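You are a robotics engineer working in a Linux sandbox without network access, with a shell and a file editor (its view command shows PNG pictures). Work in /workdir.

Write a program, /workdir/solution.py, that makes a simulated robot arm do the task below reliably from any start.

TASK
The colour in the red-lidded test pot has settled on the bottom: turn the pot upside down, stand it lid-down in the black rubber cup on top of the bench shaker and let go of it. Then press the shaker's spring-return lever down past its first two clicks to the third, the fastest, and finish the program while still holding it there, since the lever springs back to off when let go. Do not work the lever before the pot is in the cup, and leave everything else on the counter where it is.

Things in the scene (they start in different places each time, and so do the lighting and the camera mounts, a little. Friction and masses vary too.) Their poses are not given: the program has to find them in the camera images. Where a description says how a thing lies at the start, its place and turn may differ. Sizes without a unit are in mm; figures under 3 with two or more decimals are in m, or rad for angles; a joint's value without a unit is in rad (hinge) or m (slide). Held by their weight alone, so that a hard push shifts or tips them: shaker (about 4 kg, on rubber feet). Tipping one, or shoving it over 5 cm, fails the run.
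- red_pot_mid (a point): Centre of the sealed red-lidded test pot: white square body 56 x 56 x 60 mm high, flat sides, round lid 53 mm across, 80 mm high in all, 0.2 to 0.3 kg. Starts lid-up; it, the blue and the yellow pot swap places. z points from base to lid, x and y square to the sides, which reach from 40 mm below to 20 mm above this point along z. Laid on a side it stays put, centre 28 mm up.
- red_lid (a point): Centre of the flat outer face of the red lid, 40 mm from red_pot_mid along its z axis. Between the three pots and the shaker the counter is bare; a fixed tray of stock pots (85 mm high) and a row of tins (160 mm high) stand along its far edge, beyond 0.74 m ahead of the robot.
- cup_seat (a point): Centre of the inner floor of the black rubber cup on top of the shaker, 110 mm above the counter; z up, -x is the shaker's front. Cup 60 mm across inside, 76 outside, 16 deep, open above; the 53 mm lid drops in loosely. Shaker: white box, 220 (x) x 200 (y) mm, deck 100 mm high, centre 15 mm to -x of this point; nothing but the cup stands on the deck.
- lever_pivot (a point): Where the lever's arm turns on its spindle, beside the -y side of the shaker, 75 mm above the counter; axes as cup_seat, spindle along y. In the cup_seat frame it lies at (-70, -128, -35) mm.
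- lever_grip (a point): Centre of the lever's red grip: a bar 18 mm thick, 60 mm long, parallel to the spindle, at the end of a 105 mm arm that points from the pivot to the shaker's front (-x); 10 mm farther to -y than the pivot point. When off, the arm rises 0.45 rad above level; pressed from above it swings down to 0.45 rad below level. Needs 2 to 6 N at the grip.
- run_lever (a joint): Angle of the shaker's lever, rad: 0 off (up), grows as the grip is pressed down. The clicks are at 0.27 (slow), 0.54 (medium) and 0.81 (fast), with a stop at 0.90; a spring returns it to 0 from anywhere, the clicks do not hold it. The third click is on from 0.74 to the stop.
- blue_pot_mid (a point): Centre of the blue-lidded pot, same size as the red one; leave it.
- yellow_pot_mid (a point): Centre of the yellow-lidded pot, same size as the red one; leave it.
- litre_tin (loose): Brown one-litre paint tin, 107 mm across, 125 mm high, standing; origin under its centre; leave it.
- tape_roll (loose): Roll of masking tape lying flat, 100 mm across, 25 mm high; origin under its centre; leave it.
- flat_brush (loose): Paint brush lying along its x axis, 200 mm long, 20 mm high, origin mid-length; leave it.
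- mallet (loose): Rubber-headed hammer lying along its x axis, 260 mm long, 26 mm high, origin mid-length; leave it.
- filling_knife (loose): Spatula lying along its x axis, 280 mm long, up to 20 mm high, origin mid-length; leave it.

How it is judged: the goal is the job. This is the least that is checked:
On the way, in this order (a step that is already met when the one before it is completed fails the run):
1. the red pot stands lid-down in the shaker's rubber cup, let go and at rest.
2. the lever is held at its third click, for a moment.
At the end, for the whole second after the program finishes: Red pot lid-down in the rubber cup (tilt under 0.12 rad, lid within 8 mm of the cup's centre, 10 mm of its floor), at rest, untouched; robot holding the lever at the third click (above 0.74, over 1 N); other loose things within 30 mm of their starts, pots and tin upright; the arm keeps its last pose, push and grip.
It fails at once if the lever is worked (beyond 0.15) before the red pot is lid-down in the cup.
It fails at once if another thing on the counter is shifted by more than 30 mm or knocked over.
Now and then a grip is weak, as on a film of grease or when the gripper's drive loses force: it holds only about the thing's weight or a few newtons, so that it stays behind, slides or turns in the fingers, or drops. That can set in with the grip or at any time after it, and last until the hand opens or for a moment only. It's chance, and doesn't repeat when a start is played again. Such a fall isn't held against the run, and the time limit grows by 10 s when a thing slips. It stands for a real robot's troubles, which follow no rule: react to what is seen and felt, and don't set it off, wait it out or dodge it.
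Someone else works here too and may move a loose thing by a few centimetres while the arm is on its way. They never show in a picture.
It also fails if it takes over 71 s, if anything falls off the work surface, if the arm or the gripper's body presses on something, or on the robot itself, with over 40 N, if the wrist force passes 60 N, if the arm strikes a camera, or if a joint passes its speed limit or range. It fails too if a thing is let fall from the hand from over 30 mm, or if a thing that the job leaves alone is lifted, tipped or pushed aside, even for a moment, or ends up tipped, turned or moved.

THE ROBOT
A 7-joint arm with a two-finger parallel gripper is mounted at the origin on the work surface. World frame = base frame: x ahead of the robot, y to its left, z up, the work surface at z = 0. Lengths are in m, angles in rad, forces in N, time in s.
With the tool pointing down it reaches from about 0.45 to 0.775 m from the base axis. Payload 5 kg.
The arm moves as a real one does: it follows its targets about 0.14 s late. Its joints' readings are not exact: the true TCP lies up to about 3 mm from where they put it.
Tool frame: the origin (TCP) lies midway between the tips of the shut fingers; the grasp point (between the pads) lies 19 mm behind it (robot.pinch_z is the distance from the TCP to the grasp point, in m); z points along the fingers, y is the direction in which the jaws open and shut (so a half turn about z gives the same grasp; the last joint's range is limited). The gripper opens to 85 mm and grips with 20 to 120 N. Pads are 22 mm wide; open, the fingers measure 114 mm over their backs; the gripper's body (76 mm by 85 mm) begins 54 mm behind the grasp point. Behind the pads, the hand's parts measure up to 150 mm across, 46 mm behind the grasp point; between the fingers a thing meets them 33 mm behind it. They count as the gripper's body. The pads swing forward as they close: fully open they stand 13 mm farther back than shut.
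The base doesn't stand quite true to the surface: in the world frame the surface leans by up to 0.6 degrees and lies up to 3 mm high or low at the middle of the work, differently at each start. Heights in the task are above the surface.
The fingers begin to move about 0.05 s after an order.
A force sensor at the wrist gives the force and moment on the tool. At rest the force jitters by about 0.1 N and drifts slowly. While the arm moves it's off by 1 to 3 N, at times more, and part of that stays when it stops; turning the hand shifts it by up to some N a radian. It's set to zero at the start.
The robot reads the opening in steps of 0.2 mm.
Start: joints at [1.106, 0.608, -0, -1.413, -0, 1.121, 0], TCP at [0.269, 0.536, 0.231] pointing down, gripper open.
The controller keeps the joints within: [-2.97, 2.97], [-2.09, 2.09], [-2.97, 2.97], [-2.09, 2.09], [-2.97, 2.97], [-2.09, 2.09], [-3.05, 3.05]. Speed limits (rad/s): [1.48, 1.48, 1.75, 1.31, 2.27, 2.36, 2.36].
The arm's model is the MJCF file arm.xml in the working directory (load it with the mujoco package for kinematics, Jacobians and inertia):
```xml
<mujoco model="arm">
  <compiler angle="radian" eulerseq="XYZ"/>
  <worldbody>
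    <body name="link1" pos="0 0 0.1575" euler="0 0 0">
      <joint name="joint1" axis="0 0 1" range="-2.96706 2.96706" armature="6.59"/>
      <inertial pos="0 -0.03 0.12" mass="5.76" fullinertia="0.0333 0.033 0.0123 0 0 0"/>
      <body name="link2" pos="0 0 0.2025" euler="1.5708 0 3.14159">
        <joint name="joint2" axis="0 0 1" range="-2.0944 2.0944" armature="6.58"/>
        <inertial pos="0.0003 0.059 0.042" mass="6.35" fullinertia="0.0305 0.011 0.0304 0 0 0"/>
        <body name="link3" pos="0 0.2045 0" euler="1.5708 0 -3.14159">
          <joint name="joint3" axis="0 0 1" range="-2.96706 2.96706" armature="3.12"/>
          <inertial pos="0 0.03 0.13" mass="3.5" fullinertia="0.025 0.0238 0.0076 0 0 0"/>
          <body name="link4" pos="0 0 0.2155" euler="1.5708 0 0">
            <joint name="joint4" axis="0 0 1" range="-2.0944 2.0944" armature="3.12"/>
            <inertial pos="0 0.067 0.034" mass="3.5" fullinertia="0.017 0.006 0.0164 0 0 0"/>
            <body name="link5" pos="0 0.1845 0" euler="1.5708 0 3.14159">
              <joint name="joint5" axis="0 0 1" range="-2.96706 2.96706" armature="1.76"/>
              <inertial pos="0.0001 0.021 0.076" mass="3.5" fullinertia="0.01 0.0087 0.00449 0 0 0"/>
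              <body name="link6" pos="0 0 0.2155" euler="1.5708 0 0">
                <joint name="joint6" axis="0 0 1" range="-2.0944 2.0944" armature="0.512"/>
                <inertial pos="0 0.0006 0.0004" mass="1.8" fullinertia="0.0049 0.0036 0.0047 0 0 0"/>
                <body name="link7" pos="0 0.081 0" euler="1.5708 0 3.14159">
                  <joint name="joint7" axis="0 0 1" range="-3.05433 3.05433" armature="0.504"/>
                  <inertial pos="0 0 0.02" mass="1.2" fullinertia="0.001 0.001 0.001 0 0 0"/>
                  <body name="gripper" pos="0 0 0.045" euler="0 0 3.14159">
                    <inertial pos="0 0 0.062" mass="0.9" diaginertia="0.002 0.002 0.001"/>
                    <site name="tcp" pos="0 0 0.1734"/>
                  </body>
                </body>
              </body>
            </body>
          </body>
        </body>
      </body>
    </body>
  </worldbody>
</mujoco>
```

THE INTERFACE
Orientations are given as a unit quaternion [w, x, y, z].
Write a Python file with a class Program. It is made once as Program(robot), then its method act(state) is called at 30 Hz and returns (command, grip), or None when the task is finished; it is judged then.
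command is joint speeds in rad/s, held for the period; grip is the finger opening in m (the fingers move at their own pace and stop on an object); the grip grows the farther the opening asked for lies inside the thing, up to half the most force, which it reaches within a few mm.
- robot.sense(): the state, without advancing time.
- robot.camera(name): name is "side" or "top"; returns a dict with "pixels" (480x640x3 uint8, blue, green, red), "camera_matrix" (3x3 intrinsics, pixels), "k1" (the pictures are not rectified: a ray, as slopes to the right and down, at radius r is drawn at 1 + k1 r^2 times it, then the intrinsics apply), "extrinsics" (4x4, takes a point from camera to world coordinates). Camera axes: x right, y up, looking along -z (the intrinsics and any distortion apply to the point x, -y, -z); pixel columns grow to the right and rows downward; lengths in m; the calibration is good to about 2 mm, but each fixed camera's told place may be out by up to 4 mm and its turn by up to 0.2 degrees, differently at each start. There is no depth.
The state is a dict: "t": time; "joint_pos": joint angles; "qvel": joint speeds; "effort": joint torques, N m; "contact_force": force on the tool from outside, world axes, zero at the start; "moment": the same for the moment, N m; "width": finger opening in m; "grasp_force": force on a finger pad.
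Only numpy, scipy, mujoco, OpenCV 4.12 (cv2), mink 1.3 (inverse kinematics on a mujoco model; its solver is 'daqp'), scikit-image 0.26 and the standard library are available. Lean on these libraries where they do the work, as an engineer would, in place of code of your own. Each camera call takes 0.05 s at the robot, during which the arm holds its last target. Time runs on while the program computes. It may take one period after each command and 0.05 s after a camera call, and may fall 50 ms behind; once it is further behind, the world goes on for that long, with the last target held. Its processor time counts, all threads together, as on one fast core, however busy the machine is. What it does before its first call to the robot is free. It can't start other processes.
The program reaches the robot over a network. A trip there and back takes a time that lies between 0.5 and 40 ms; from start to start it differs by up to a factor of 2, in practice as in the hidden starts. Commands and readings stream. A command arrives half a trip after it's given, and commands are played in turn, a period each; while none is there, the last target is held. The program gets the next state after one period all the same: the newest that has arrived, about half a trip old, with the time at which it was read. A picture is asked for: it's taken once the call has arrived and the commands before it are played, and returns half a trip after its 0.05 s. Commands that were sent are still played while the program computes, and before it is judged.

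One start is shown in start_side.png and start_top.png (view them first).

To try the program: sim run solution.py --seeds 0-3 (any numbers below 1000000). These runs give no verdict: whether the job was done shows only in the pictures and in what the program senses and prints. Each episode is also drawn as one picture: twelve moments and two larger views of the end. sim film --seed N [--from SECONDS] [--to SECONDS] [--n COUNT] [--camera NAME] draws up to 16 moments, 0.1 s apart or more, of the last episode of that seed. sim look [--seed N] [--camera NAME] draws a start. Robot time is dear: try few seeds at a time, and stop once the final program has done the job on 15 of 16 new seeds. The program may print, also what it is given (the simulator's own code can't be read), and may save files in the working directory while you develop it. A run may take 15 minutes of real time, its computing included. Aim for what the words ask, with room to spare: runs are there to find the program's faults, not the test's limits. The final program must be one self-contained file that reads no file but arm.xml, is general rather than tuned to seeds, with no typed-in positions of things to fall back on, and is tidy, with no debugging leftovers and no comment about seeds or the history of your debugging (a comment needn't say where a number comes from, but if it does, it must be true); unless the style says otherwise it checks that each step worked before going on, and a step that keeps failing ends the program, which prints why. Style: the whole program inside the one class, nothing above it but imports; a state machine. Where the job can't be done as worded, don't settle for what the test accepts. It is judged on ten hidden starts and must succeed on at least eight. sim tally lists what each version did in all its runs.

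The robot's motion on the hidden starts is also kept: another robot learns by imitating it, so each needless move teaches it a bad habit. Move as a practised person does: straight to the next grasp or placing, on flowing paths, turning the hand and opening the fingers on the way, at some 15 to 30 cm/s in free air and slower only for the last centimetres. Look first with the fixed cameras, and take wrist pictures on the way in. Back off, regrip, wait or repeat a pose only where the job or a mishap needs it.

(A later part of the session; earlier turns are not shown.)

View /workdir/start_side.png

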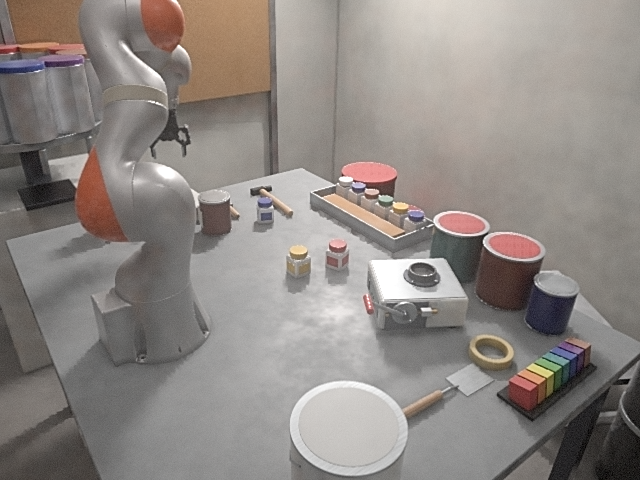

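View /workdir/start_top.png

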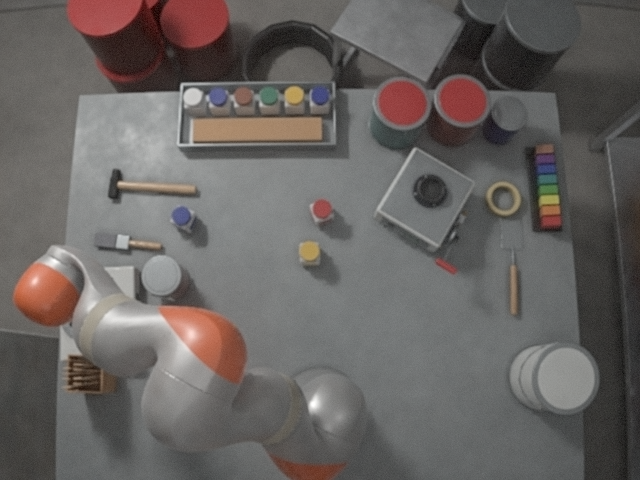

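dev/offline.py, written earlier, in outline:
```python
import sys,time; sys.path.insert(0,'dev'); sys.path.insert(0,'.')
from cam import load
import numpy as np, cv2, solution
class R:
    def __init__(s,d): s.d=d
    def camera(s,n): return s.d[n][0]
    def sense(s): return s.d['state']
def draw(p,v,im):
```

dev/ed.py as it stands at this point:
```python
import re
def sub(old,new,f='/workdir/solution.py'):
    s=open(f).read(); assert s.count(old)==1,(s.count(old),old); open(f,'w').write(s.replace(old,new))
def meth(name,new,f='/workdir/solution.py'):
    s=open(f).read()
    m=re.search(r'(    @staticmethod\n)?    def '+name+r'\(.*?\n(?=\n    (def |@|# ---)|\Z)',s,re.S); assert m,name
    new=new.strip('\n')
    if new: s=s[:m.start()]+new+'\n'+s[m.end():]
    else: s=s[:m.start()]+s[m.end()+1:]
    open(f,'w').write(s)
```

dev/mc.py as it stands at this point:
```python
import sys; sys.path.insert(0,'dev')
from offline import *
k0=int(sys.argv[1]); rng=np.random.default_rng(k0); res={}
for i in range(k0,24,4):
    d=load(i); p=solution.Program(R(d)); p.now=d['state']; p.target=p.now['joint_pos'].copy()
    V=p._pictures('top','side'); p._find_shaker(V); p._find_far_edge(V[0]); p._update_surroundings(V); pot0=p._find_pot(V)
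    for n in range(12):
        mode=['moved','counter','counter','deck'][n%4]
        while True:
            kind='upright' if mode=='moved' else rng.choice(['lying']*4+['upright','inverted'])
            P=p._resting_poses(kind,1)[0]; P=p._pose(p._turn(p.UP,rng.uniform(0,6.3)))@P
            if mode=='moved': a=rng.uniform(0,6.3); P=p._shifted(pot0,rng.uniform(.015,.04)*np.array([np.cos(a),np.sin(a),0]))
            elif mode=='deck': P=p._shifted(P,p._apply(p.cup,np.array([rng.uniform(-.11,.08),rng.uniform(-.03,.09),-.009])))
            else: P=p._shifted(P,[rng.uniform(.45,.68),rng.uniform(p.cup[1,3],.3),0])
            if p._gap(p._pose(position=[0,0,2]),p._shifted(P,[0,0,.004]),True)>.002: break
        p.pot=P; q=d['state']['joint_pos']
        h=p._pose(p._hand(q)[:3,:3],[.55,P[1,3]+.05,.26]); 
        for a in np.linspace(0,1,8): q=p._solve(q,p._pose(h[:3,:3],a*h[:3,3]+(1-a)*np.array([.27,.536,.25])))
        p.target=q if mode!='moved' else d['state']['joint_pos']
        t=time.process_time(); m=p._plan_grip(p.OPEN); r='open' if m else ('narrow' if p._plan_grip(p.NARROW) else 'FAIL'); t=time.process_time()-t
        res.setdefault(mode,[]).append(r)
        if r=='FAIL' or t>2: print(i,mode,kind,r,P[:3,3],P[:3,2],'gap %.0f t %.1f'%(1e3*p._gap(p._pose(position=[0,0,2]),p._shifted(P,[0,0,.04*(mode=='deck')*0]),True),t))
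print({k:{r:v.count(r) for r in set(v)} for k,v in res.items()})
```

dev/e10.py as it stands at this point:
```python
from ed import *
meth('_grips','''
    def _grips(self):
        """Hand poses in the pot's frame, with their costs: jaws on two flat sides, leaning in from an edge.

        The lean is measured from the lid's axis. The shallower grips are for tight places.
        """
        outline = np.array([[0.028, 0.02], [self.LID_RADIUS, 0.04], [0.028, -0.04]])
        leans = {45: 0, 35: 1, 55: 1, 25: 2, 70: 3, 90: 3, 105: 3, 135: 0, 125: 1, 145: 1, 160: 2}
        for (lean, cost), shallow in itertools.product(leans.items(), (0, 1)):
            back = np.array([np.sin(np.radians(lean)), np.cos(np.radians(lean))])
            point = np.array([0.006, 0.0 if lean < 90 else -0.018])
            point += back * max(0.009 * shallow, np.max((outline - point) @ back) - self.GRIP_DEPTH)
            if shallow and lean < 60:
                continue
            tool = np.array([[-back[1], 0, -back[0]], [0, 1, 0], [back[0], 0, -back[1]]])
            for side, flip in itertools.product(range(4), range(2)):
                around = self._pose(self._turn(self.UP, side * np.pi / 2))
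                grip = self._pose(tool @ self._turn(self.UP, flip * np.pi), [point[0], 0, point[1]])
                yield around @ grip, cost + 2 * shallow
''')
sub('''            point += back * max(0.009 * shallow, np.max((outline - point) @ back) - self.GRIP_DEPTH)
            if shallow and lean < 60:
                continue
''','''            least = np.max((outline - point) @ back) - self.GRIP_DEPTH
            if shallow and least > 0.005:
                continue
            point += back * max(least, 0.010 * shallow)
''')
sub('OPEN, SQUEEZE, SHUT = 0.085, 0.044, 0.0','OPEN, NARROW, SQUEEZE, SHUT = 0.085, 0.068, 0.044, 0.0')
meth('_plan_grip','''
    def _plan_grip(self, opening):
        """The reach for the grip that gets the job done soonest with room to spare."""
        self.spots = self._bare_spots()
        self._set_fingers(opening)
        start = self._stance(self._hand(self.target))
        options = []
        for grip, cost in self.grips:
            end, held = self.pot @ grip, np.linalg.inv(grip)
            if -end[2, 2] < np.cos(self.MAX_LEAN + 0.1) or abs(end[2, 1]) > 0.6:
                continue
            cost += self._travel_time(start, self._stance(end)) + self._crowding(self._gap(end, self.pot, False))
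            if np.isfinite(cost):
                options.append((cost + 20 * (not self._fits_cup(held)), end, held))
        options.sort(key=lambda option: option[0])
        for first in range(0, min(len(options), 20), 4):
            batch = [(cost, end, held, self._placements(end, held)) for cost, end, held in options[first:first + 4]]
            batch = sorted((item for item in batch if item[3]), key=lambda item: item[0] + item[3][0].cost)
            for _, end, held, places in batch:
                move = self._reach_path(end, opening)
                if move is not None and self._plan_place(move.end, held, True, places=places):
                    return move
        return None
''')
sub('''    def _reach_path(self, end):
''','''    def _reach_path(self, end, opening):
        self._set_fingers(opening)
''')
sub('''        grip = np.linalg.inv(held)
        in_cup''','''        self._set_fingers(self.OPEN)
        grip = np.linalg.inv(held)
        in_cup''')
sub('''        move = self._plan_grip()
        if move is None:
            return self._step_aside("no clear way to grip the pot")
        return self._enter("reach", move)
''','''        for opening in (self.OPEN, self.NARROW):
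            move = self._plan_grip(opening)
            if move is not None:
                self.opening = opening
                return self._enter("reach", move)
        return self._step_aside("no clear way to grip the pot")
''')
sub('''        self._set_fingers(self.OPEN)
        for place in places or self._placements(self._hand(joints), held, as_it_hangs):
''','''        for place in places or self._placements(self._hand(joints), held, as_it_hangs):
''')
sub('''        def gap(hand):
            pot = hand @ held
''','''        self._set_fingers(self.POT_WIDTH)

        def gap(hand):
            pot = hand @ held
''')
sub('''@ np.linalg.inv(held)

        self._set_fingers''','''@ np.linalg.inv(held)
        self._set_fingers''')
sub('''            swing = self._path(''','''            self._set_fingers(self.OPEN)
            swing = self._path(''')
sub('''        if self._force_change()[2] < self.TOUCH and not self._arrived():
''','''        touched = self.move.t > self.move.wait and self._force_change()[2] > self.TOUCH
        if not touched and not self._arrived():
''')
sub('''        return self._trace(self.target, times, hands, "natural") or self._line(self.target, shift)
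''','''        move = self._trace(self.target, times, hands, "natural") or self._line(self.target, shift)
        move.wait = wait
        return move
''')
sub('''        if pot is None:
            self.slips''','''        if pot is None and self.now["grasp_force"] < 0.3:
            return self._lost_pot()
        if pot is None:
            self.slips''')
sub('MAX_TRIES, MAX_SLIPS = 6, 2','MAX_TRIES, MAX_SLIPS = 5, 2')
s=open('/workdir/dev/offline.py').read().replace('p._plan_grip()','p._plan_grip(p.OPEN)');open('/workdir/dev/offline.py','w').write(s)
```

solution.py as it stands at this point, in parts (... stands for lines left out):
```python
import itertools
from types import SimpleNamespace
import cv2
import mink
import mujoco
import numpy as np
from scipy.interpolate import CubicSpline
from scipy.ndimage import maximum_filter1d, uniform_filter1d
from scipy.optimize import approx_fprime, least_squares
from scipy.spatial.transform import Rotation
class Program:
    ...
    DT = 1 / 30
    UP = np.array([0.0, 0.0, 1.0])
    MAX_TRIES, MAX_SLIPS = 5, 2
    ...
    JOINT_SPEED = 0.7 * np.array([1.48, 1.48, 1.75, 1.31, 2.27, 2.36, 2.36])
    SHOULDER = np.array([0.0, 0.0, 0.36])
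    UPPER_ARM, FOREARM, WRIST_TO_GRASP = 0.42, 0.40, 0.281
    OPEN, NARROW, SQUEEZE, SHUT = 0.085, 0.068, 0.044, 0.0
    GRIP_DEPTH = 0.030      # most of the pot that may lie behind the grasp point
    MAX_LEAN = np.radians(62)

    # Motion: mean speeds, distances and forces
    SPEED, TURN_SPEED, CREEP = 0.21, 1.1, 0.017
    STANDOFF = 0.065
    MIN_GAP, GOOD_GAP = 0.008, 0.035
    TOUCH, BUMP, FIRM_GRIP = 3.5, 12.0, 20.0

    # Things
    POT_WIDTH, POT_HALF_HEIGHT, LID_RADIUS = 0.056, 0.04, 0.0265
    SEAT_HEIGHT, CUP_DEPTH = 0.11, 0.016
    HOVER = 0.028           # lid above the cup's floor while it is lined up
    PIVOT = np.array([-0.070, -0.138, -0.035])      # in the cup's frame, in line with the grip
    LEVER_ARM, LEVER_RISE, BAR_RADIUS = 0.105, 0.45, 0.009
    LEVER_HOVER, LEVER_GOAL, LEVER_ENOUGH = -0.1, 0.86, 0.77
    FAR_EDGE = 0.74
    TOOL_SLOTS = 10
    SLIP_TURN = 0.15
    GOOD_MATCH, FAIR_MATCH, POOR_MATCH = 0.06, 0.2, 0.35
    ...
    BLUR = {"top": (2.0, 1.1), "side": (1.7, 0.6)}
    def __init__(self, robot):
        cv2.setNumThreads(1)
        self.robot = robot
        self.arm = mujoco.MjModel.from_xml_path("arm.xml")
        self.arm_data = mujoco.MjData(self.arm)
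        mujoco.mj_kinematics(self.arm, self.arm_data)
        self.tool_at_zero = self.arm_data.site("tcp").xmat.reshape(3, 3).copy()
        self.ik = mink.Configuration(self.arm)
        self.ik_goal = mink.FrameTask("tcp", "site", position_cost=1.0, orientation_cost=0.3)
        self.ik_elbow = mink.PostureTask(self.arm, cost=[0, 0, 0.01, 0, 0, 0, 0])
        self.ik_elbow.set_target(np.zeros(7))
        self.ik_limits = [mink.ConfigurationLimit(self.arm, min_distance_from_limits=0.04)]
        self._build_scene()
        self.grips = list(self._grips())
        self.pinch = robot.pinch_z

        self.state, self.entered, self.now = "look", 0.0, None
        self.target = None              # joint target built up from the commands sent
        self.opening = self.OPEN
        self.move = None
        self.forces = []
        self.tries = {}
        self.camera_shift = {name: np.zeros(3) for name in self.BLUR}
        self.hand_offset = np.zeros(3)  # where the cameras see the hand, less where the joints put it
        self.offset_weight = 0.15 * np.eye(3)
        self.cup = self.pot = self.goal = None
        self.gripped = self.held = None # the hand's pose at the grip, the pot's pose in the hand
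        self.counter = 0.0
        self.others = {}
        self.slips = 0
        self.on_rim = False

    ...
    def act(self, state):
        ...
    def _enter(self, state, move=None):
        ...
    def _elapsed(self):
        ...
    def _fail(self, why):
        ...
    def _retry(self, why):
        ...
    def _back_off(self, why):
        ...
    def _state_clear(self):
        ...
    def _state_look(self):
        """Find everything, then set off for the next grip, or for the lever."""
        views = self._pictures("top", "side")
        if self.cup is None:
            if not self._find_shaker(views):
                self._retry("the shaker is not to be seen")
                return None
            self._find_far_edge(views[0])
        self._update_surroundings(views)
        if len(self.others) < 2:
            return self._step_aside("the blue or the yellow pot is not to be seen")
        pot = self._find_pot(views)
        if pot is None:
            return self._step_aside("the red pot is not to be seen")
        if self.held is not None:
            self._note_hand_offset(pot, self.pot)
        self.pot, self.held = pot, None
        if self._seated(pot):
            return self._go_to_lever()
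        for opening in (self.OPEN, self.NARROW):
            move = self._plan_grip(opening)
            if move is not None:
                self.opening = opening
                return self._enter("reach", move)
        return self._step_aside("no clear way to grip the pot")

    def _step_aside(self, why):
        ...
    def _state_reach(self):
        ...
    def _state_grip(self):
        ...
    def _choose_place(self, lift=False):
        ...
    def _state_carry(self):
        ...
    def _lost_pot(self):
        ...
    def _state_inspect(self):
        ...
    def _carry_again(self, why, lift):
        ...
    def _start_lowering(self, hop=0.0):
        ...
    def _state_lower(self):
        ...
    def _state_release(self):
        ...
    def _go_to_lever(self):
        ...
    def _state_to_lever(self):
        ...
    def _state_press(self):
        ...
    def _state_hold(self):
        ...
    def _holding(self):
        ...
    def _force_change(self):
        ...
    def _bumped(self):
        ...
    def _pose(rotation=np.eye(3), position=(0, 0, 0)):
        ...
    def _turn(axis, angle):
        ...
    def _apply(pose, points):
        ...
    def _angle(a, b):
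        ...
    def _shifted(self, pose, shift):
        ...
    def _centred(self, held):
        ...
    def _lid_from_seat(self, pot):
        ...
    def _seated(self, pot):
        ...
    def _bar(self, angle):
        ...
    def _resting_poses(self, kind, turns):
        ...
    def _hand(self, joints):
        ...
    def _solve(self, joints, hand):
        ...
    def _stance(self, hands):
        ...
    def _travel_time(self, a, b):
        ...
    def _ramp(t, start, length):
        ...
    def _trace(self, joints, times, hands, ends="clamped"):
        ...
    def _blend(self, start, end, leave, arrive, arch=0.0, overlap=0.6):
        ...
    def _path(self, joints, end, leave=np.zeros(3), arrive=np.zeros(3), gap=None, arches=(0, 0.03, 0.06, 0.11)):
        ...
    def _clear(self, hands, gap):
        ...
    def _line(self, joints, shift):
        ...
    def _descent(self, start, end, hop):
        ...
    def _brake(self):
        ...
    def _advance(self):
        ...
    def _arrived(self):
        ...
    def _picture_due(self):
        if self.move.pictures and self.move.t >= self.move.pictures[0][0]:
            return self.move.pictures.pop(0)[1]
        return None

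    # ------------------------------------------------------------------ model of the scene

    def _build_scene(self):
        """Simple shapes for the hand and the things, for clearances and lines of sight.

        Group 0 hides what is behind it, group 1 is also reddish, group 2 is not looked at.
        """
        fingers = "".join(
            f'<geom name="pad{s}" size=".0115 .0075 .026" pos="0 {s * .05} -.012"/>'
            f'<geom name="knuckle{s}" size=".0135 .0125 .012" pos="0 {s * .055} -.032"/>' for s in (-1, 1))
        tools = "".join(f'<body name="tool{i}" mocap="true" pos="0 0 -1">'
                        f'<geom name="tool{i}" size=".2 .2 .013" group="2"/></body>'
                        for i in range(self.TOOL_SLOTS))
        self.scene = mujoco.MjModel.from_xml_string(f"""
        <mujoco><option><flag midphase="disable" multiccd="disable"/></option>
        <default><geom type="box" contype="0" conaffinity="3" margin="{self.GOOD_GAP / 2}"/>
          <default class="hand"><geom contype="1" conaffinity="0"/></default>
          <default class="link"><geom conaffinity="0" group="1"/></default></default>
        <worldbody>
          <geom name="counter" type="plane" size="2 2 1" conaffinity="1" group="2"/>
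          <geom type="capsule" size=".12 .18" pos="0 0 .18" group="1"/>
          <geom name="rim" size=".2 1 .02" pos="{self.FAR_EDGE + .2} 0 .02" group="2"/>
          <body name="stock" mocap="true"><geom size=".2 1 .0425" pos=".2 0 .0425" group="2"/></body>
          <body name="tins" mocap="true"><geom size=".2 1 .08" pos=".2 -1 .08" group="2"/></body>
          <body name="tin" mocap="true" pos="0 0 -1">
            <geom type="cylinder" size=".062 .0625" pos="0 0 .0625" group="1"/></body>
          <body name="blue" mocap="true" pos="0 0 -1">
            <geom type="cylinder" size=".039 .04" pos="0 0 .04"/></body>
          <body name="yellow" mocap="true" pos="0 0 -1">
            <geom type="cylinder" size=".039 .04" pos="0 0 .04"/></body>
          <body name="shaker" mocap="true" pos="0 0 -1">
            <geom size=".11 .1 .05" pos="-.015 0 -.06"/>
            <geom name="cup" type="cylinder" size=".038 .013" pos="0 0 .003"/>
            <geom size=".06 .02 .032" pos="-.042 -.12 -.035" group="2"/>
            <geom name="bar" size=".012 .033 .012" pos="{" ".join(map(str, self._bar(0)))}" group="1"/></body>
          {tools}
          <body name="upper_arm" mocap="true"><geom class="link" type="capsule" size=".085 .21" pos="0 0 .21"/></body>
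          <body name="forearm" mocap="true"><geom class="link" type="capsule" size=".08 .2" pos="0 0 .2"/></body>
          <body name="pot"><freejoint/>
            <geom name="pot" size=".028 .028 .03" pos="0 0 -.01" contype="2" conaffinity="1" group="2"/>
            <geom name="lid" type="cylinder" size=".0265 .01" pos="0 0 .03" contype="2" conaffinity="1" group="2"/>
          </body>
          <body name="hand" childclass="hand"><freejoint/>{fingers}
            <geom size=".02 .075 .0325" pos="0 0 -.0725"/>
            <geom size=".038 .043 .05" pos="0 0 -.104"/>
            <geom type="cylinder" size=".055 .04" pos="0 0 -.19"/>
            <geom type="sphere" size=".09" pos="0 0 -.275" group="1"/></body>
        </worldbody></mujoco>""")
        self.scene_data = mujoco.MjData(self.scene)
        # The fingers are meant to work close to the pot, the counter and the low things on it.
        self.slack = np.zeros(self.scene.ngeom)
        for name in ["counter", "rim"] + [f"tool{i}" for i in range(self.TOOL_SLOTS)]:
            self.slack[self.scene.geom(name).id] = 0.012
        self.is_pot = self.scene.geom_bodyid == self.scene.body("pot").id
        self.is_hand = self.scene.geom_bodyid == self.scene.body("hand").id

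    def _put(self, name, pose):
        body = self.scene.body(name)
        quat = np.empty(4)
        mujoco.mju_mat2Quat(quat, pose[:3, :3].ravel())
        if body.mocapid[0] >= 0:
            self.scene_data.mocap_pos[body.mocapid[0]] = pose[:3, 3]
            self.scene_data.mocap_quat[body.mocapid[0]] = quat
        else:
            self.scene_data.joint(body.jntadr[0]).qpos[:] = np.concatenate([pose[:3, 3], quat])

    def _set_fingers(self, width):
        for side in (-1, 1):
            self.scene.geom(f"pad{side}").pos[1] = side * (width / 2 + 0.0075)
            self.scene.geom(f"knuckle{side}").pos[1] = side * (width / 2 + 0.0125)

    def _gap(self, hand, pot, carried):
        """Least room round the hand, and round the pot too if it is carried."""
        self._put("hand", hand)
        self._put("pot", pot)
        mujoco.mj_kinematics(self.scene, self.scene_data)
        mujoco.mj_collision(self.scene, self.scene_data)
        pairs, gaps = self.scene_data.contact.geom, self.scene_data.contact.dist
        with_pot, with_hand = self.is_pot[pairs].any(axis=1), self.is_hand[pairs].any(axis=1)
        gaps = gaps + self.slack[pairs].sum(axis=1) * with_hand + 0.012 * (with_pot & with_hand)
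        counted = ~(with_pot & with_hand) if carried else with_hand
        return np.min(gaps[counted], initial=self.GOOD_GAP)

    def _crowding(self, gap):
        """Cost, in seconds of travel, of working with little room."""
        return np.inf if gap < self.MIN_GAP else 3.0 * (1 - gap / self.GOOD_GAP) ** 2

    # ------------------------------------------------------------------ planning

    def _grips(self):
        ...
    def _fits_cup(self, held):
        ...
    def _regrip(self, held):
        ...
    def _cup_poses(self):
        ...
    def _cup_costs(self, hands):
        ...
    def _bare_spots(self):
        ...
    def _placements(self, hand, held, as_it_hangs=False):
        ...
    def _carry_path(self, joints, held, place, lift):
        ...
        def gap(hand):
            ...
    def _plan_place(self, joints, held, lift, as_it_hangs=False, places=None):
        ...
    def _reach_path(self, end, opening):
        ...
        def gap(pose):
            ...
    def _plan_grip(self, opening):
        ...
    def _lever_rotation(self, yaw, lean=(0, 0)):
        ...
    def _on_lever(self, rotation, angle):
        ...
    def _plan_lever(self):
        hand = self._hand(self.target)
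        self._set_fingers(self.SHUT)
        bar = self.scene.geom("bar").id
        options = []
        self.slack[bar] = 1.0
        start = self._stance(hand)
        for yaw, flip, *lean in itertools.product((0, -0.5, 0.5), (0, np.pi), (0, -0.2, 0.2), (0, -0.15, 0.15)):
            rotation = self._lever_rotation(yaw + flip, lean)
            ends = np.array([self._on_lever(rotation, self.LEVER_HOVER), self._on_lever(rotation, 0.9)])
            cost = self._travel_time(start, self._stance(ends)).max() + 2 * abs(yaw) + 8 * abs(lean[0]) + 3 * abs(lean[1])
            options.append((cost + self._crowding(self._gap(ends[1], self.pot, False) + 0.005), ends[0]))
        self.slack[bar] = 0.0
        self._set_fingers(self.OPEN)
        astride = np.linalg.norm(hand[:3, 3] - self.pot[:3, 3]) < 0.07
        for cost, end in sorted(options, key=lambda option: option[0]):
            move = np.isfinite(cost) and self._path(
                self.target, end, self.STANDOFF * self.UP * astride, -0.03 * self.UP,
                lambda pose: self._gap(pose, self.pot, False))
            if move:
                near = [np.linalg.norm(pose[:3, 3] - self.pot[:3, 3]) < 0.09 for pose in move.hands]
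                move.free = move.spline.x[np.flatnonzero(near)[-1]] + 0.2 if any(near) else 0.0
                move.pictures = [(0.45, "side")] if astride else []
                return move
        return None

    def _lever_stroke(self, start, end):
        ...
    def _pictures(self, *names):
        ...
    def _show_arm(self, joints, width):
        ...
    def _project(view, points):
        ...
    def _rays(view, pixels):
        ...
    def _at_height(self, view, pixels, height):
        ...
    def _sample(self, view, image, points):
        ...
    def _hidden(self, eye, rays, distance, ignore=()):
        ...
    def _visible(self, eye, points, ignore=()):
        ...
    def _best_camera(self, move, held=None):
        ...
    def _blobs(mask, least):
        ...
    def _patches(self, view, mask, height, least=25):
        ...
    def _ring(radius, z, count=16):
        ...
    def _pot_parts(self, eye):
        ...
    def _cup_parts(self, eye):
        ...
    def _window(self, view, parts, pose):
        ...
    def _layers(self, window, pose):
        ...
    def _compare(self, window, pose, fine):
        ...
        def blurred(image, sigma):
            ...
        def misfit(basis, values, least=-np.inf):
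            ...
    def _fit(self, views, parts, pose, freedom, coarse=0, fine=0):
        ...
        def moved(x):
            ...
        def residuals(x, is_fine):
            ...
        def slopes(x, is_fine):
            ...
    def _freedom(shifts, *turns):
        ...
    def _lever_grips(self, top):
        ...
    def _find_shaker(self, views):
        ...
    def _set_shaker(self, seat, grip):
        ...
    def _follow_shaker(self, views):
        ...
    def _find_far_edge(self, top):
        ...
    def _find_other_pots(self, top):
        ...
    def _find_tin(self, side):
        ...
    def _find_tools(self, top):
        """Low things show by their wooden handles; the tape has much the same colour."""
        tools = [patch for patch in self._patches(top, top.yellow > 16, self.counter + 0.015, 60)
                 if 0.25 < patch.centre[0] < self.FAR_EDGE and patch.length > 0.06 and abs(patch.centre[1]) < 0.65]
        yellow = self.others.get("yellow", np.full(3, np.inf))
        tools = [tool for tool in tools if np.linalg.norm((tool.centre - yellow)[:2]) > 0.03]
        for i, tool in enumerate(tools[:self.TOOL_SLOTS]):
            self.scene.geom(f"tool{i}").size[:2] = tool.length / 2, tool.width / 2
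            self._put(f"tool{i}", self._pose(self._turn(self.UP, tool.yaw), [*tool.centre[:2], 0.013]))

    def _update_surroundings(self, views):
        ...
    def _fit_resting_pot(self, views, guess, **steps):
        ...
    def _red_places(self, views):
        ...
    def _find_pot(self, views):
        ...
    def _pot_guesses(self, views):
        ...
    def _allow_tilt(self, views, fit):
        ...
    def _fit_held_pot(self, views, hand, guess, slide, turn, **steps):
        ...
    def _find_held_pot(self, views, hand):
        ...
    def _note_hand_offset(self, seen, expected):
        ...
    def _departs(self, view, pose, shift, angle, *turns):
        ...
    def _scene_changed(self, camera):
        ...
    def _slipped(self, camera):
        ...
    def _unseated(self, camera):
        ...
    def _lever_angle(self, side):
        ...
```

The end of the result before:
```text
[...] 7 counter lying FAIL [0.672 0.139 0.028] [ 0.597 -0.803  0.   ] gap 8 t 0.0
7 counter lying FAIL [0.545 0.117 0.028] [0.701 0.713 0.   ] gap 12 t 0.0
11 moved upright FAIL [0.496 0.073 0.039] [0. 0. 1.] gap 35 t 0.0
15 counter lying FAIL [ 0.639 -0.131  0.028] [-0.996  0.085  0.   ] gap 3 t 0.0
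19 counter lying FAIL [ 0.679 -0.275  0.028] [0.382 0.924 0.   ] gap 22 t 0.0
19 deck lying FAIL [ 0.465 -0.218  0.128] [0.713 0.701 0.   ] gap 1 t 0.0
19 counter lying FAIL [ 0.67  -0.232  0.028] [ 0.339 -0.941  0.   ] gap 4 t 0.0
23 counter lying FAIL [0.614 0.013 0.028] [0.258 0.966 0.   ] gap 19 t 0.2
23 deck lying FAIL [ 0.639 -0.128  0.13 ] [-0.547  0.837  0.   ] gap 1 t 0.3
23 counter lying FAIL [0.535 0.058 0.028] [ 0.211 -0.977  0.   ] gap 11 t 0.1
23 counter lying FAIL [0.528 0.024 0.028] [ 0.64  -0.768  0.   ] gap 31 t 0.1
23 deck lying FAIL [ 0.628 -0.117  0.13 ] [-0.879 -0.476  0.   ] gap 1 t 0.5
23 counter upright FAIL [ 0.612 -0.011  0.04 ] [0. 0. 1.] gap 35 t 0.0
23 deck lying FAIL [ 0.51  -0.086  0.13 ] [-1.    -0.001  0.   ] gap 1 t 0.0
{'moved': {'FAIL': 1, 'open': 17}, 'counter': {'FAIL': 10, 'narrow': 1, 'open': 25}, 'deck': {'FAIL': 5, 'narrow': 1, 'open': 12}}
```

```bash
cd /workdir; cat > dev/why.py <<'E'
import sys; sys.path.insert(0,'dev')
from offline import *
def why(i,pos,ax):
    d=load(i); p=solution.Program(R(d)); p.now=d['state']; p.target=p.now['joint_pos'].copy()
    V=p._pictures('top','side'); p._find_shaker(V); p._find_far_edge(V[0]); p._update_surroundings(V); P=p._find_pot(V)
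    if ax: P=p._pose(p._turn(p.UP,np.arctan2(ax[1],ax[0]))@p._turn([0,1,0],np.pi/2))
    P[:3,3]=pos; p.pot=P; print('CASE',i,pos,ax,p.others,p.cup[:3,3]); p._set_fingers(p.NARROW); m=p.scene
    for grip,cost in p.grips[::2]:
        e=P@grip
        if -e[2,2]<np.cos(p.MAX_LEAN+.1) or abs(e[2,1])>.6 or cost>3: continue
        g=p._gap(e,P,False); c=p.scene_data.contact; k=[j for j in np.argsort(c.dist) if p.is_hand[c.geom[j]].any()][:2]
        st=p._stance(e)
        print('  az %4.0f tilt %2.0f gap %3.0f'%(np.degrees(np.arctan2(-e[1,2],-e[0,2])),np.degrees(np.arccos(-e[2,2])),g*1e3),'stance %.1f'%st.cost,st.joints[[3,5]],[(tuple(m.geom(x).name or m.body(m.geom_bodyid[x]).name+str(x) for x in c.geom[j]),round(c.dist[j]*1e3)) for j in k])
why(11,[.496,.073,.039],None); why(6,[.502,.126,.028],[.979,-.204]); why(6,[.54,-.056,.028],[.953,.304]); why(23,[.528,.024,.028],[.64,-.768]); why(23,[.51,-.086,.13],[-1,0])
E
python dev/why.py
```

```text
CASE 11 [0.496, 0.073, 0.039] None {'blue': array([0.547, 0.342, 0.   ]), 'yellow': array([0.602, 0.099, 0.   ])} [ 0.584 -0.085  0.11 ]
  az    7 tilt 45 gap -21 stance inf [-0.978  1.697] [(('yellow7', 'hand31'), -21), (('shaker8', 'hand30'), -15)]
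  az   97 tilt 45 gap   3 stance 0.0 [-1.634  1.086] [(('yellow7', 'hand30'), 3), (('pot', 'pad1'), 6)]
  az -173 tilt 45 gap  10 stance inf [-2.37   0.834] [(('pot', 'pad1'), 6), (('pot', 'pad1'), 6)]
  az  -83 tilt 45 gap -36 stance 0.0 [-1.666  1.057] [(('shaker8', 'hand31'), -36), (('shaker8', 'hand31'), -23)]
  az    7 tilt 35 gap -11 stance inf [-1.18   1.459] [(('shaker8', 'hand30'), -11), (('yellow7', 'hand31'), -7)]
  az   97 tilt 35 gap   4 stance 0.0 [-1.701  0.933] [(('yellow7', 'hand30'), 4), (('pot', 'pad1'), 6)]
  az -173 tilt 35 gap   8 stance inf [-2.3    0.482] [(('pot', 'pad1'), 6), (('pot', 'pad1'), 6)]
  az  -83 tilt 35 gap -20 stance 0.0 [-1.728  0.906] [(('shaker8', 'hand31'), -20), (('shaker8', 'hand30'), -8)]
  az    7 tilt 55 gap -36 stance inf [-0.762  1.936] [(('yellow7', 'hand31'), -36), (('shaker8', 'hand30'), -19)]
  az   97 tilt 55 gap   3 stance 0.0 [-1.557  1.241] [(('yellow7', 'hand30'), 3), (('pot', 'pad-1'), 6)]
  az -173 tilt 55 gap  11 stance inf [-2.394  1.188] [(('pot', 'pad-1'), 6), (('pot', 'pad-1'), 6)]
  az  -83 tilt 55 gap -51 stance 0.0 [-1.594  1.211] [(('shaker8', 'hand31'), -51), (('shaker8', 'hand31'), -41)]
  az    7 tilt 25 gap  -7 stance inf [-1.372  1.218] [(('shaker8', 'hand30'), -7), (('shaker8', 'hand30'), -6)]
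  az   97 tilt 25 gap   5 stance 0.0 [-1.756  0.789] [(('yellow7', 'hand30'), 5), (('pot', 'pad1'), 6)]
  az -173 tilt 25 gap   6 stance inf [-2.195  0.153] [(('pot', 'pad1'), 6), (('pot', 'pad1'), 6)]
  az  -83 tilt 25 gap  -6 stance 0.0 [-1.776  0.765] [(('shaker8', 'hand31'), -6), (('shaker8', 'hand31'), 1)]
CASE 6 [0.502, 0.126, 0.028] [0.979, -0.204] {'blue': array([0.453, 0.033, 0.001]), 'yellow': array([0.601, 0.078, 0.001])} [ 0.541 -0.261  0.111]
  az  -12 tilt 45 gap -23 stance 0.0 [-0.998  1.65 ] [(('yellow7', 'hand31'), -23), (('yellow7', 'hand30'), -5)]
  az  -12 tilt 55 gap -38 stance 0.0 [-0.775  1.892] [(('yellow7', 'hand31'), -38), (('yellow7', 'hand30'), -20)]
  az  -12 tilt 35 gap -10 stance 0.0 [-1.198  1.411] [(('yellow7', 'hand31'), -10), (('pot', 'pad-1'), 6)]
  az  -12 tilt 65 gap -52 stance inf [-0.508  2.147] [(('yellow7', 'hand31'), -52), (('yellow7', 'hand30'), -34)]
  az  -12 tilt 20 gap  -1 stance 0.0 [-1.467  1.049] [(('blue6', 'hand30'), -1), (('pot', 'knuckle-1'), 6)]
  az   78 tilt  0 gap  -7 stance 0.2 [-1.82  0.54] [(('blue6', 'hand30'), -7), (('blue6', 'knuckle1'), 3)]
  az  168 tilt 15 gap -13 stance inf [-2.007  0.224] [(('blue6', 'hand30'), -13), (('blue6', 'knuckle1'), 3)]
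  az  168 tilt 45 gap -12 stance inf [-2.238  0.755] [(('blue6', 'hand30'), -12), (('blue6', 'knuckle1'), 3)]
  az  168 tilt 45 gap  -9 stance inf [-2.255  0.754] [(('blue6', 'hand30'), -9), (('blue6', 'knuckle1'), 3)]
  az  168 tilt 35 gap -13 stance inf [-2.188  0.485] [(('blue6', 'hand30'), -13), (('blue6', 'knuckle1'), 3)]
  az  168 tilt 35 gap  -9 stance inf [-2.204  0.481] [(('blue6', 'hand30'), -9), (('blue6', 'knuckle1'), 3)]
  az  168 tilt 55 gap -10 stance inf [-2.251  1.023] [(('blue6', 'hand30'), -10), (('blue6', 'knuckle1'), 3)]
  az  168 tilt 55 gap  -7 stance inf [-2.27   1.025] [(('blue6', 'hand30'), -7), (('blue6', 'knuckle1'), 4)]
CASE 6 [0.54, -0.056, 0.028] [0.953, 0.304] {'blue': array([0.453, 0.033, 0.001]), 'yellow': array([0.601, 0.078, 0.001])} [ 0.541 -0.261  0.111]
  az   18 tilt 45 gap   2 stance 0.0 [-0.848  1.736] [(('yellow7', 'hand30'), 2), (('pot', 'pad-1'), 6)]
  az   18 tilt 55 gap  -5 stance 0.0 [-0.573  2.004] [(('yellow7', 'hand30'), -5), (('pot', 'pad-1'), 6)]
  az   18 tilt 35 gap  13 stance 0.0 [-1.075  1.482] [(('pot', 'pad-1'), 6), (('pot', 'pad-1'), 6)]
  az   18 tilt 65 gap -10 stance inf [-0.     2.407] [(('hand33', 'stock3'), -10), (('yellow7', 'hand30'), -5)]
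  az   18 tilt 20 gap  18 stance 0.0 [-1.367  1.107] [(('pot', 'knuckle-1'), 6), (('pot', 'knuckle-1'), 6)]
  az  108 tilt  0 gap   1 stance 0.0 [-1.742  0.586] [(('blue6', 'hand30'), 1), (('pot', 'pad-1'), 6)]
  az -162 tilt 15 gap  -3 stance inf [-1.938  0.248] [(('blue6', 'hand30'), -3), (('pot', 'pad-1'), 6)]
  az -162 tilt 45 gap  -3 stance inf [-2.189  0.719] [(('blue6', 'hand30'), -3), (('pot', 'knuckle1'), 6)]
  az -162 tilt 45 gap  -3 stance inf [-2.207  0.719] [(('blue6', 'hand30'), -3), (('pot', 'pad1'), 6)]
  az -162 tilt 35 gap  -3 stance inf [-2.133  0.446] [(('blue6', 'hand30'), -3), (('pot', 'pad-1'), 6)]
  az -162 tilt 35 gap  -3 stance inf [-2.149  0.443] [(('blue6', 'hand30'), -3), (('pot', 'pad-1'), 6)]
  az -162 tilt 55 gap  -3 stance inf [-2.209  0.993] [(('blue6', 'hand30'), -3), (('pot', 'pad-1'), 6)]
  az -162 tilt 55 gap  -3 stance inf [-2.23   0.997] [(('blue6', 'hand30'), -3), (('pot', 'pad-1'), 6)]
CASE 23 [0.528, 0.024, 0.028] [0.64, -0.768] {'blue': array([0.452, 0.104, 0.001]), 'yellow': array([0.645, 0.106, 0.001])} [ 0.543 -0.177  0.111]
  az  -50 tilt 45 gap -25 stance 0.0 [-1.164  1.474] [(('shaker8', 'hand30'), -25), (('shaker8', 'hand31'), -13)]
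  az  -50 tilt 55 gap -36 stance 0.0 [-1.003  1.673] [(('shaker8', 'hand30'), -36), (('shaker8', 'hand30'), -31)]
  az  -50 tilt 35 gap -15 stance 0.0 [-1.315  1.27 ] [(('shaker8', 'hand30'), -15), (('shaker8', 'hand30'), -2)]
  az  -50 tilt 65 gap -47 stance 0.0 [-0.83   1.869] [(('hand32', 'shaker8'), -47), (('hand33', 'tins4'), -46)]
  az  -50 tilt 20 gap  -3 stance 0.0 [-1.517  0.962] [(('shaker8', 'hand30'), -3), (('shaker8', 'hand30'), 4)]
  az   40 tilt  0 gap  17 stance 0.1 [-1.769  0.57 ] [(('pot', 'knuckle-1'), 6), (('pot', 'knuckle-1'), 6)]
  az  130 tilt 15 gap   1 stance 0.5 [-1.885  0.419] [(('blue6', 'hand31'), 1), (('pot', 'knuckle-1'), 6)]
  az  130 tilt 45 gap -46 stance 0.0 [-1.977  0.758] [(('pot', 'hand31'), -58), (('pot', 'hand31'), -58)]
  az  130 tilt 45 gap -44 stance 0.0 [-1.986  0.762] [(('pot', 'hand31'), -56), (('pot', 'hand31'), -56)]
  az  130 tilt 35 gap -21 stance 0.0 [-1.97   0.587] [(('blue6', 'hand31'), -21), (('blue6', 'hand30'), -3)]
  az  130 tilt 35 gap -16 stance 0.0 [-1.979  0.592] [(('blue6', 'hand31'), -16), (('blue6', 'hand30'), -3)]
  az  130 tilt 55 gap -46 stance 0.0 [-1.959  0.941] [(('blue6', 'hand31'), -46), (('blue6', 'hand30'), -28)]
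  az  130 tilt 55 gap -41 stance 0.0 [-1.968  0.944] [(('blue6', 'hand31'), -41), (('blue6', 'hand30'), -28)]
CASE 23 [0.51, -0.086, 0.13] [-1, 0] {'blue': array([0.452, 0.104, 0.001]), 'yellow': array([0.645, 0.106, 0.001])} [ 0.543 -0.177  0.111]
  az  180 tilt 45 gap  17 stance inf [-2.355  0.518] [(('pot', 'pad1'), 6), (('pot', 'pad1'), 6)]
  az  180 tilt 55 gap  18 stance inf [-2.429  0.866] [(('pot', 'pad1'), 6), (('pot', 'pad1'), 6)]
  az -180 tilt 35 gap  14 stance inf [-2.25   0.213] [(('pot', 'pad1'), 6), (('pot', 'pad1'), 6)]
  az  180 tilt 65 gap  18 stance inf [-2.459  1.224] [(('pot', 'pad1'), 6), (('pot', 'pad1'), 6)]
  az -180 tilt 20 gap   8 stance inf [-2.056  0.27 ] [(('pot', 'knuckle-1'), 6), (('pot', 'knuckle-1'), 6)]
  az  -90 tilt  0 gap   4 stance 0.0 [-1.711  0.793] [(('cup', 'pad-1'), 4), (('pot', 'knuckle1'), 6)]
  az   -0 tilt 15 gap   4 stance inf [-1.469  1.152] [(('cup', 'pad-1'), 4), (('pot', 'knuckle1'), 6)]
  az   -0 tilt 45 gap   4 stance inf [-0.93   1.841] [(('cup', 'pad-1'), 4), (('pot', 'knuckle1'), 6)]
  az   -0 tilt 45 gap   4 stance inf [-0.897  1.867] [(('cup', 'pad-1'), 4), (('pot', 'knuckle1'), 6)]
  az   -0 tilt 35 gap   4 stance inf [-1.12   1.613] [(('cup', 'pad-1'), 4), (('pot', 'knuckle1'), 6)]
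  az   -0 tilt 35 gap   4 stance inf [-1.094  1.636] [(('cup', 'pad-1'), 4), (('pot', 'knuckle1'), 6)]
  az   -0 tilt 55 gap   4 stance inf [-0.729  2.07 ] [(('cup', 'pad-1'), 4), (('pot', 'knuckle1'), 6)]
  az   -0 tilt 55 gap   4 stance inf [-0.678  2.104] [(('cup', 'pad-1'), 4), (('pot', 'knuckle1'), 6)]
```

```bash
cd /workdir; cat > dev/e11.py <<'E'
from ed import *
meth('_build_scene','''
    def _build_scene(self):
        """Simple shapes for the hand and the things, for clearances and lines of sight.

        Group 0 hides what is behind it, group 1 is reddish as well, group 2 is not looked at.
        """
        def thing(name, *geoms):
            shapes = "".join(f"<geom {geom}/>" for geom in geoms)
            return f'<body name="{name}" mocap="true" pos="0 0 -2">{shapes}</body>'

        other_pot = ('type="cylinder" size=".038 .03" pos="0 0 .03"', 'type="cylinder" size=".028 .01" pos="0 0 .07"')
        things = [
            thing("stock", 'size=".2 1 .0425" pos=".2 0 .0425" group="2"'),
            thing("tins", 'size=".2 1 .08" pos=".2 -1 .08" group="2"'),
            thing("tin", 'type="cylinder" size=".062 .0625" pos="0 0 .0625" group="1"'),
            thing("blue", *other_pot),
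            thing("yellow", *other_pot),
            *(thing(f"tool{i}", f'name="tool{i}" size=".1 .1 .013" group="2"') for i in range(self.TOOL_SLOTS)),
            thing("shaker", 'size=".11 .1 .05" pos="-.015 0 -.06"',
                  'type="cylinder" size=".038 .013" pos="0 0 .003"',
                  'size=".06 .02 .032" pos="-.042 -.12 -.035" group="2"',
                  'name="bar" size=".012 .033 .012" pos="{} {} {}" group="1"'.format(*self._bar(0))),
            thing("upper_arm", 'type="capsule" size=".085 .21" pos="0 0 .21" group="1"'),
            thing("forearm", 'type="capsule" size=".08 .2" pos="0 0 .2" group="1"'),
            thing("pot", 'size=".028 .028 .03" pos="0 0 -.01" group="2"',
                  'type="cylinder" size=".0265 .01" pos="0 0 .03" group="2"'),
            thing("hand", *(f'name="pad{side}" size=".0115 .0075 .026" pos="0 .05 -.012"' for side in (-1, 1)),
                  *(f'name="knuckle{side}" size=".0135 .0125 .012" pos="0 .05 -.032"' for side in (-1, 1)),
                  'size=".014 .075 .0325" pos="0 0 -.0725"',
                  'size=".02 .06 .0325" pos="0 0 -.0725"',
                  'size=".038 .043 .05" pos="0 0 -.104"',
                  'type="cylinder" size=".055 .04" pos="0 0 -.19"',
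                  'type="sphere" size=".09" pos="0 0 -.275" group="1"')]
        scene = self.scene = mujoco.MjModel.from_xml_string(f"""
            <mujoco><default><geom type="box" contype="0" conaffinity="0"/></default><worldbody>
              <geom name="counter" size="2 2 .1" pos="0 0 -.1" group="2"/>
              <geom name="base" type="capsule" size=".12 .18" pos="0 0 .18" group="1"/>
              <geom name="tray" size=".2 1 .02" pos="{self.FAR_EDGE + 0.2} 0 .02" group="2"/>
              {"".join(things)}
            </worldbody></mujoco>""")
        self.scene_data = mujoco.MjData(scene)

        def geoms(*bodies):
            return np.flatnonzero(np.isin(scene.geom_bodyid, [scene.body(name).id for name in bodies]))

        hand, pot, counter = geoms("hand"), geoms("pot"), scene.geom("counter").id
        rest = np.setdiff1d(np.arange(scene.ngeom), geoms("hand", "pot", "upper_arm", "forearm"))
        self.pairs = {False: np.array([*itertools.product(hand, [*rest, *pot])]),
                      True: np.array([*itertools.product(hand, rest), *itertools.product(pot, rest[rest != counter])])}
        # The fingers are meant to work close to the pot, the counter and the low things on it.
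        self.slack = np.zeros((scene.ngeom, scene.ngeom))
        low = [counter, scene.geom("tray").id, *geoms(*(f"tool{i}" for i in range(self.TOOL_SLOTS)))]
        self.slack[np.ix_(hand, [*low, *pot])] = 0.012
''')
meth('_put','''
    def _put(self, name, pose):
        index = self.scene.body(name).mocapid[0]
        self.scene_data.mocap_pos[index] = pose[:3, 3]
        mujoco.mju_mat2Quat(self.scene_data.mocap_quat[index], pose[:3, :3].ravel())
''')
meth('_gap','''
    def _gap(self, hand, pot, carried):
        """Least room round the hand, and round the pot too if it is carried."""
        scene, data = self.scene, self.scene_data
        self._put("hand", hand)
        self._put("pot", pot)
        mujoco.mj_kinematics(scene, data)
        a, b = self.pairs[carried].T
        local = np.einsum("ni,nij->nj", data.geom_xpos[a] - data.geom_xpos[b], data.geom_xmat[b].reshape(-1, 3, 3))
        at_least = np.linalg.norm(np.maximum(np.abs(local) - scene.geom_aabb[b, 3:], 0), axis=1) - scene.geom_rbound[a]
        near = at_least + self.slack[a, b] < self.GOOD_GAP
        return min([self.GOOD_GAP] + [mujoco.mj_geomDistance(scene, data, i, j, self.GOOD_GAP, None) + self.slack[i, j]
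                                      for i, j in self.pairs[carried][near].tolist()])
''')
sub('self.slack[bar] = 1.0','self.slack[:, bar] = 1.0')
sub('self.slack[bar] = 0.0','self.slack[:, bar] = 0.0')
sub('''            self.scene.geom(f"tool{i}").size[:2] = tool.length / 2, tool.width / 2
''','''            geom = self.scene.geom(f"tool{i}")
            geom.size[:2] = self.scene.geom_aabb[geom.id, 3:5] = tool.length / 2, tool.width / 2
''')
sub('MIN_GAP, GOOD_GAP = 0.008, 0.035','MIN_GAP, GOOD_GAP = 0.003, 0.035')
sub('''np.inf if gap < self.MIN_GAP else 3.0 * (1 - gap / self.GOOD_GAP) ** 2''','''np.inf if gap < self.MIN_GAP else 3.0 * (1 - gap / self.GOOD_GAP) ** 2 + 3000 * max(0.012 - gap, 0)''')
meth('_plan_grip','''
    def _plan_grip(self):
        """The reach for the grip that gets the job done soonest with room to spare."""
        self.spots = self._bare_spots()
        start = self._stance(self._hand(self.target))
        options = []
        for grip, cost in self.grips:
            end, held = self.pot @ grip, np.linalg.inv(grip)
            if -end[2, 2] < np.cos(self.MAX_LEAN + 0.1) or abs(end[2, 1]) > 0.6:
                continue
            cost += self._travel_time(start, self._stance(end)) + 12 * (not self._fits_cup(held))
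            crowding = {}
            for opening, extra in ((self.OPEN, 0), (self.NARROW, 2)):
                self._set_fingers(opening)
                crowding[opening] = self._crowding(self._gap(end, self.pot, False)) + extra
            opening = min(crowding, key=crowding.get)
            options.append(SimpleNamespace(cost=cost + crowding[opening], end=end, held=held, opening=opening))
        options = sorted((option for option in options if option.cost < np.inf), key=lambda option: option.cost)
        for first in range(0, min(len(options), 20), 4):
            batch = options[first:first + 4]
            for option in batch:
                option.places = self._placements(option.end, option.held)
            batch = [option for option in batch if option.places]
            for option in sorted(batch, key=lambda option: option.cost + option.places[0].cost):
                move = self._reach_path(option.end, option.opening)
                if move is not None and self._plan_place(move.end, option.held, True, places=option.places):
                    move.opening = option.opening
                    return move
        return None
''')
sub('''        for opening in (self.OPEN, self.NARROW):
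            move = self._plan_grip(opening)
            if move is not None:
                self.opening = opening
                return self._enter("reach", move)
        return self._step_aside("no clear way to grip the pot")
''','''        move = self._plan_grip()
        if move is None:
            return self._step_aside("no clear way to grip the pot")
        self.opening = move.opening
        return self._enter("reach", move)
''')
s=open('/workdir/dev/offline.py').read().replace('p._plan_grip(p.OPEN)','p._plan_grip()');open('/workdir/dev/offline.py','w').write(s)
s=open('/workdir/dev/mc.py').read().replace("m=p._plan_grip(p.OPEN); r='open' if m else ('narrow' if p._plan_grip(p.NARROW) else 'FAIL')","m=p._plan_grip(); r='FAIL' if not m else 'open' if m.opening>.08 else 'narrow'");open('/workdir/dev/mc.py','w').write(s)
E
cd dev; python e11.py; cd ..
cat > dev/gd.py <<'E'
import sys; sys.path.insert(0,'dev')
from offline import *
from scipy.spatial.transform import Rotation as Ro
p=solution.Program(R(load(0))); p._set_fingers(p.OPEN); G=[]
t=time.time()
for k in range(3000):
    P=p._pose(Ro.random().as_matrix() if k%2 else p._turn(p.UP,k*.1),[.5,0,1.]); G.append(p._gap(P@p.grips[0][0],P,False))
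print(np.percentile(G,[0,1,50,99,100])*1e3,(time.time()-t)/3000)
E
python dev/gd.py
export OMP_NUM_THREADS=1; for k in 0 1 2 3; do python dev/mc.py $k > dev/mc$k.txt & done; wait; cat dev/mc?.txt;  python dev/offline.py | grep -E "NO|cup"|cut -c60-
```

```text
[-2.5 12.  22.  22.  22. ] 8.917498588562011e-05
4 counter lying FAIL [ 0.6   -0.082  0.028] [0.88  0.475 0.   ] gap 2 t 0.0
{'moved': {'open': 18}, 'counter': {'narrow': 2, 'open': 33, 'FAIL': 1}, 'deck': {'open': 18}}
5 counter lying FAIL [0.5   0.1   0.028] [-0.204  0.979  0.   ] gap 5 t 0.0
9 counter lying FAIL [ 0.631 -0.031  0.028] [-0.999 -0.047  0.   ] gap 10 t 0.0
21 counter lying FAIL [0.513 0.114 0.028] [0.876 0.483 0.   ] gap 23 t 0.1
21 deck upright FAIL [ 0.431 -0.108  0.14 ] [0. 0. 1.] gap 1 t 0.1
21 counter lying FAIL [0.575 0.048 0.028] [-0.609  0.793  0.   ] gap 4 t 0.0
{'moved': {'open': 18}, 'counter': {'FAIL': 4, 'narrow': 1, 'open': 31}, 'deck': {'FAIL': 1, 'narrow': 6, 'open': 11}}
6 deck upright FAIL [ 0.529 -0.176  0.142] [0. 0. 1.] gap 1 t 0.4
10 counter lying FAIL [ 0.512 -0.134  0.028] [ 0.988 -0.154  0.   ] gap 18 t 0.0
18 deck upright FAIL [ 0.647 -0.174  0.142] [0. 0. 1.] gap 0 t 1.4
{'moved': {'open': 18}, 'counter': {'FAIL': 1, 'open': 33, 'narrow': 2}, 'deck': {'FAIL': 2, 'open': 16}}
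7 counter upright FAIL [ 0.479 -0.087  0.04 ] [0. 0. 1.] gap 19 t 0.6
7 counter lying FAIL [0.672 0.139 0.028] [ 0.597 -0.803  0.   ] gap 9 t 0.0
15 counter lying FAIL [ 0.639 -0.131  0.028] [-0.996  0.085  0.   ] gap 3 t 0.0
19 counter lying FAIL [0.566 0.2   0.028] [ 0.833 -0.553  0.   ] gap 3 t 2.0
19 counter lying FAIL [0.571 0.287 0.028] [-0.98  -0.198  0.   ] gap 5 t 0.0
23 counter lying FAIL [ 0.612 -0.011  0.028] [-0.16   0.987  0.   ] gap 31 t 0.1
23 deck upright FAIL [ 0.51  -0.086  0.142] [0. 0. 1.] gap 1 t 0.2
23 counter lying FAIL [0.666 0.009 0.028] [ 0.034 -0.999  0.   ] gap 20 t 0.2
23 deck lying FAIL [ 0.587 -0.123  0.13 ] [-0.812  0.584  0.   ] gap 1 t 0.0
{'moved': {'open': 18}, 'counter': {'FAIL': 7, 'narrow': 1, 'open': 28}, 'deck': {'narrow': 1, 'open': 15, 'FAIL': 2}}
005 2 far 0.83 -0.13 t 0.08 0.19 0.24
 0.015 2 far 0.74 -0.13 t 0.08 0.19 0.19

003 2 far 0.83 -0.13 t 0.06 0.21 0.41
010 2 far 0.83 -0.13 t 0.07 0.20 0.25
008 2 far 0.82 -0.13 t 0.06 0.21 0.25

012 2 far 0.83 -0.13 t 0.06 0.20 0.16
015 2 far 0.83 -0.13 t 0.07 0.19 0.20

005 2 far 0.83 -0.13 t 0.06 0.19 0.15
006 2 far 0.82 -0.13 t 0.06 0.18 0.16
005 2 far 0.83 -0.13 t 0.06 0.20 0.22

.008 2 far 0.83 -0.13 t 0.06 0.20 0.16
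.009 2 far 0.82 -0.13 t 0.06 0.19 0.28
.009 2 far 0.83 -0.13 t 0.07 0.20 0.30

.006 2 far 0.83 -0.13 t 0.06 0.21 0.24

.006 2 far 0.83 -0.13 t 0.06 0.21 0.12
.011 2 far 0.82 -0.13 t 0.08 0.20 0.13

.008 2 far 0.83 -0.13 t 0.07 0.19 0.13
.011 2 far 0.82 -0.13 t 0.06 0.18 0.14

.013 2 far 0.83 -0.13 t 0.07 0.18 0.15

.007 2 far 0.83 -0.13 t 0.08 0.20 0.24

s 0.003 2 far 0.83 -0.13 t 0.06 0.18 0.16
.006 2 far 0.83 -0.13 t 0.06 0.18 0.10

s 0.005 2 far 0.83 -0.13 t 0.07 0.20 0.22
.021 2 far 0.83 -0.13 t 0.07 0.21 0.27
```

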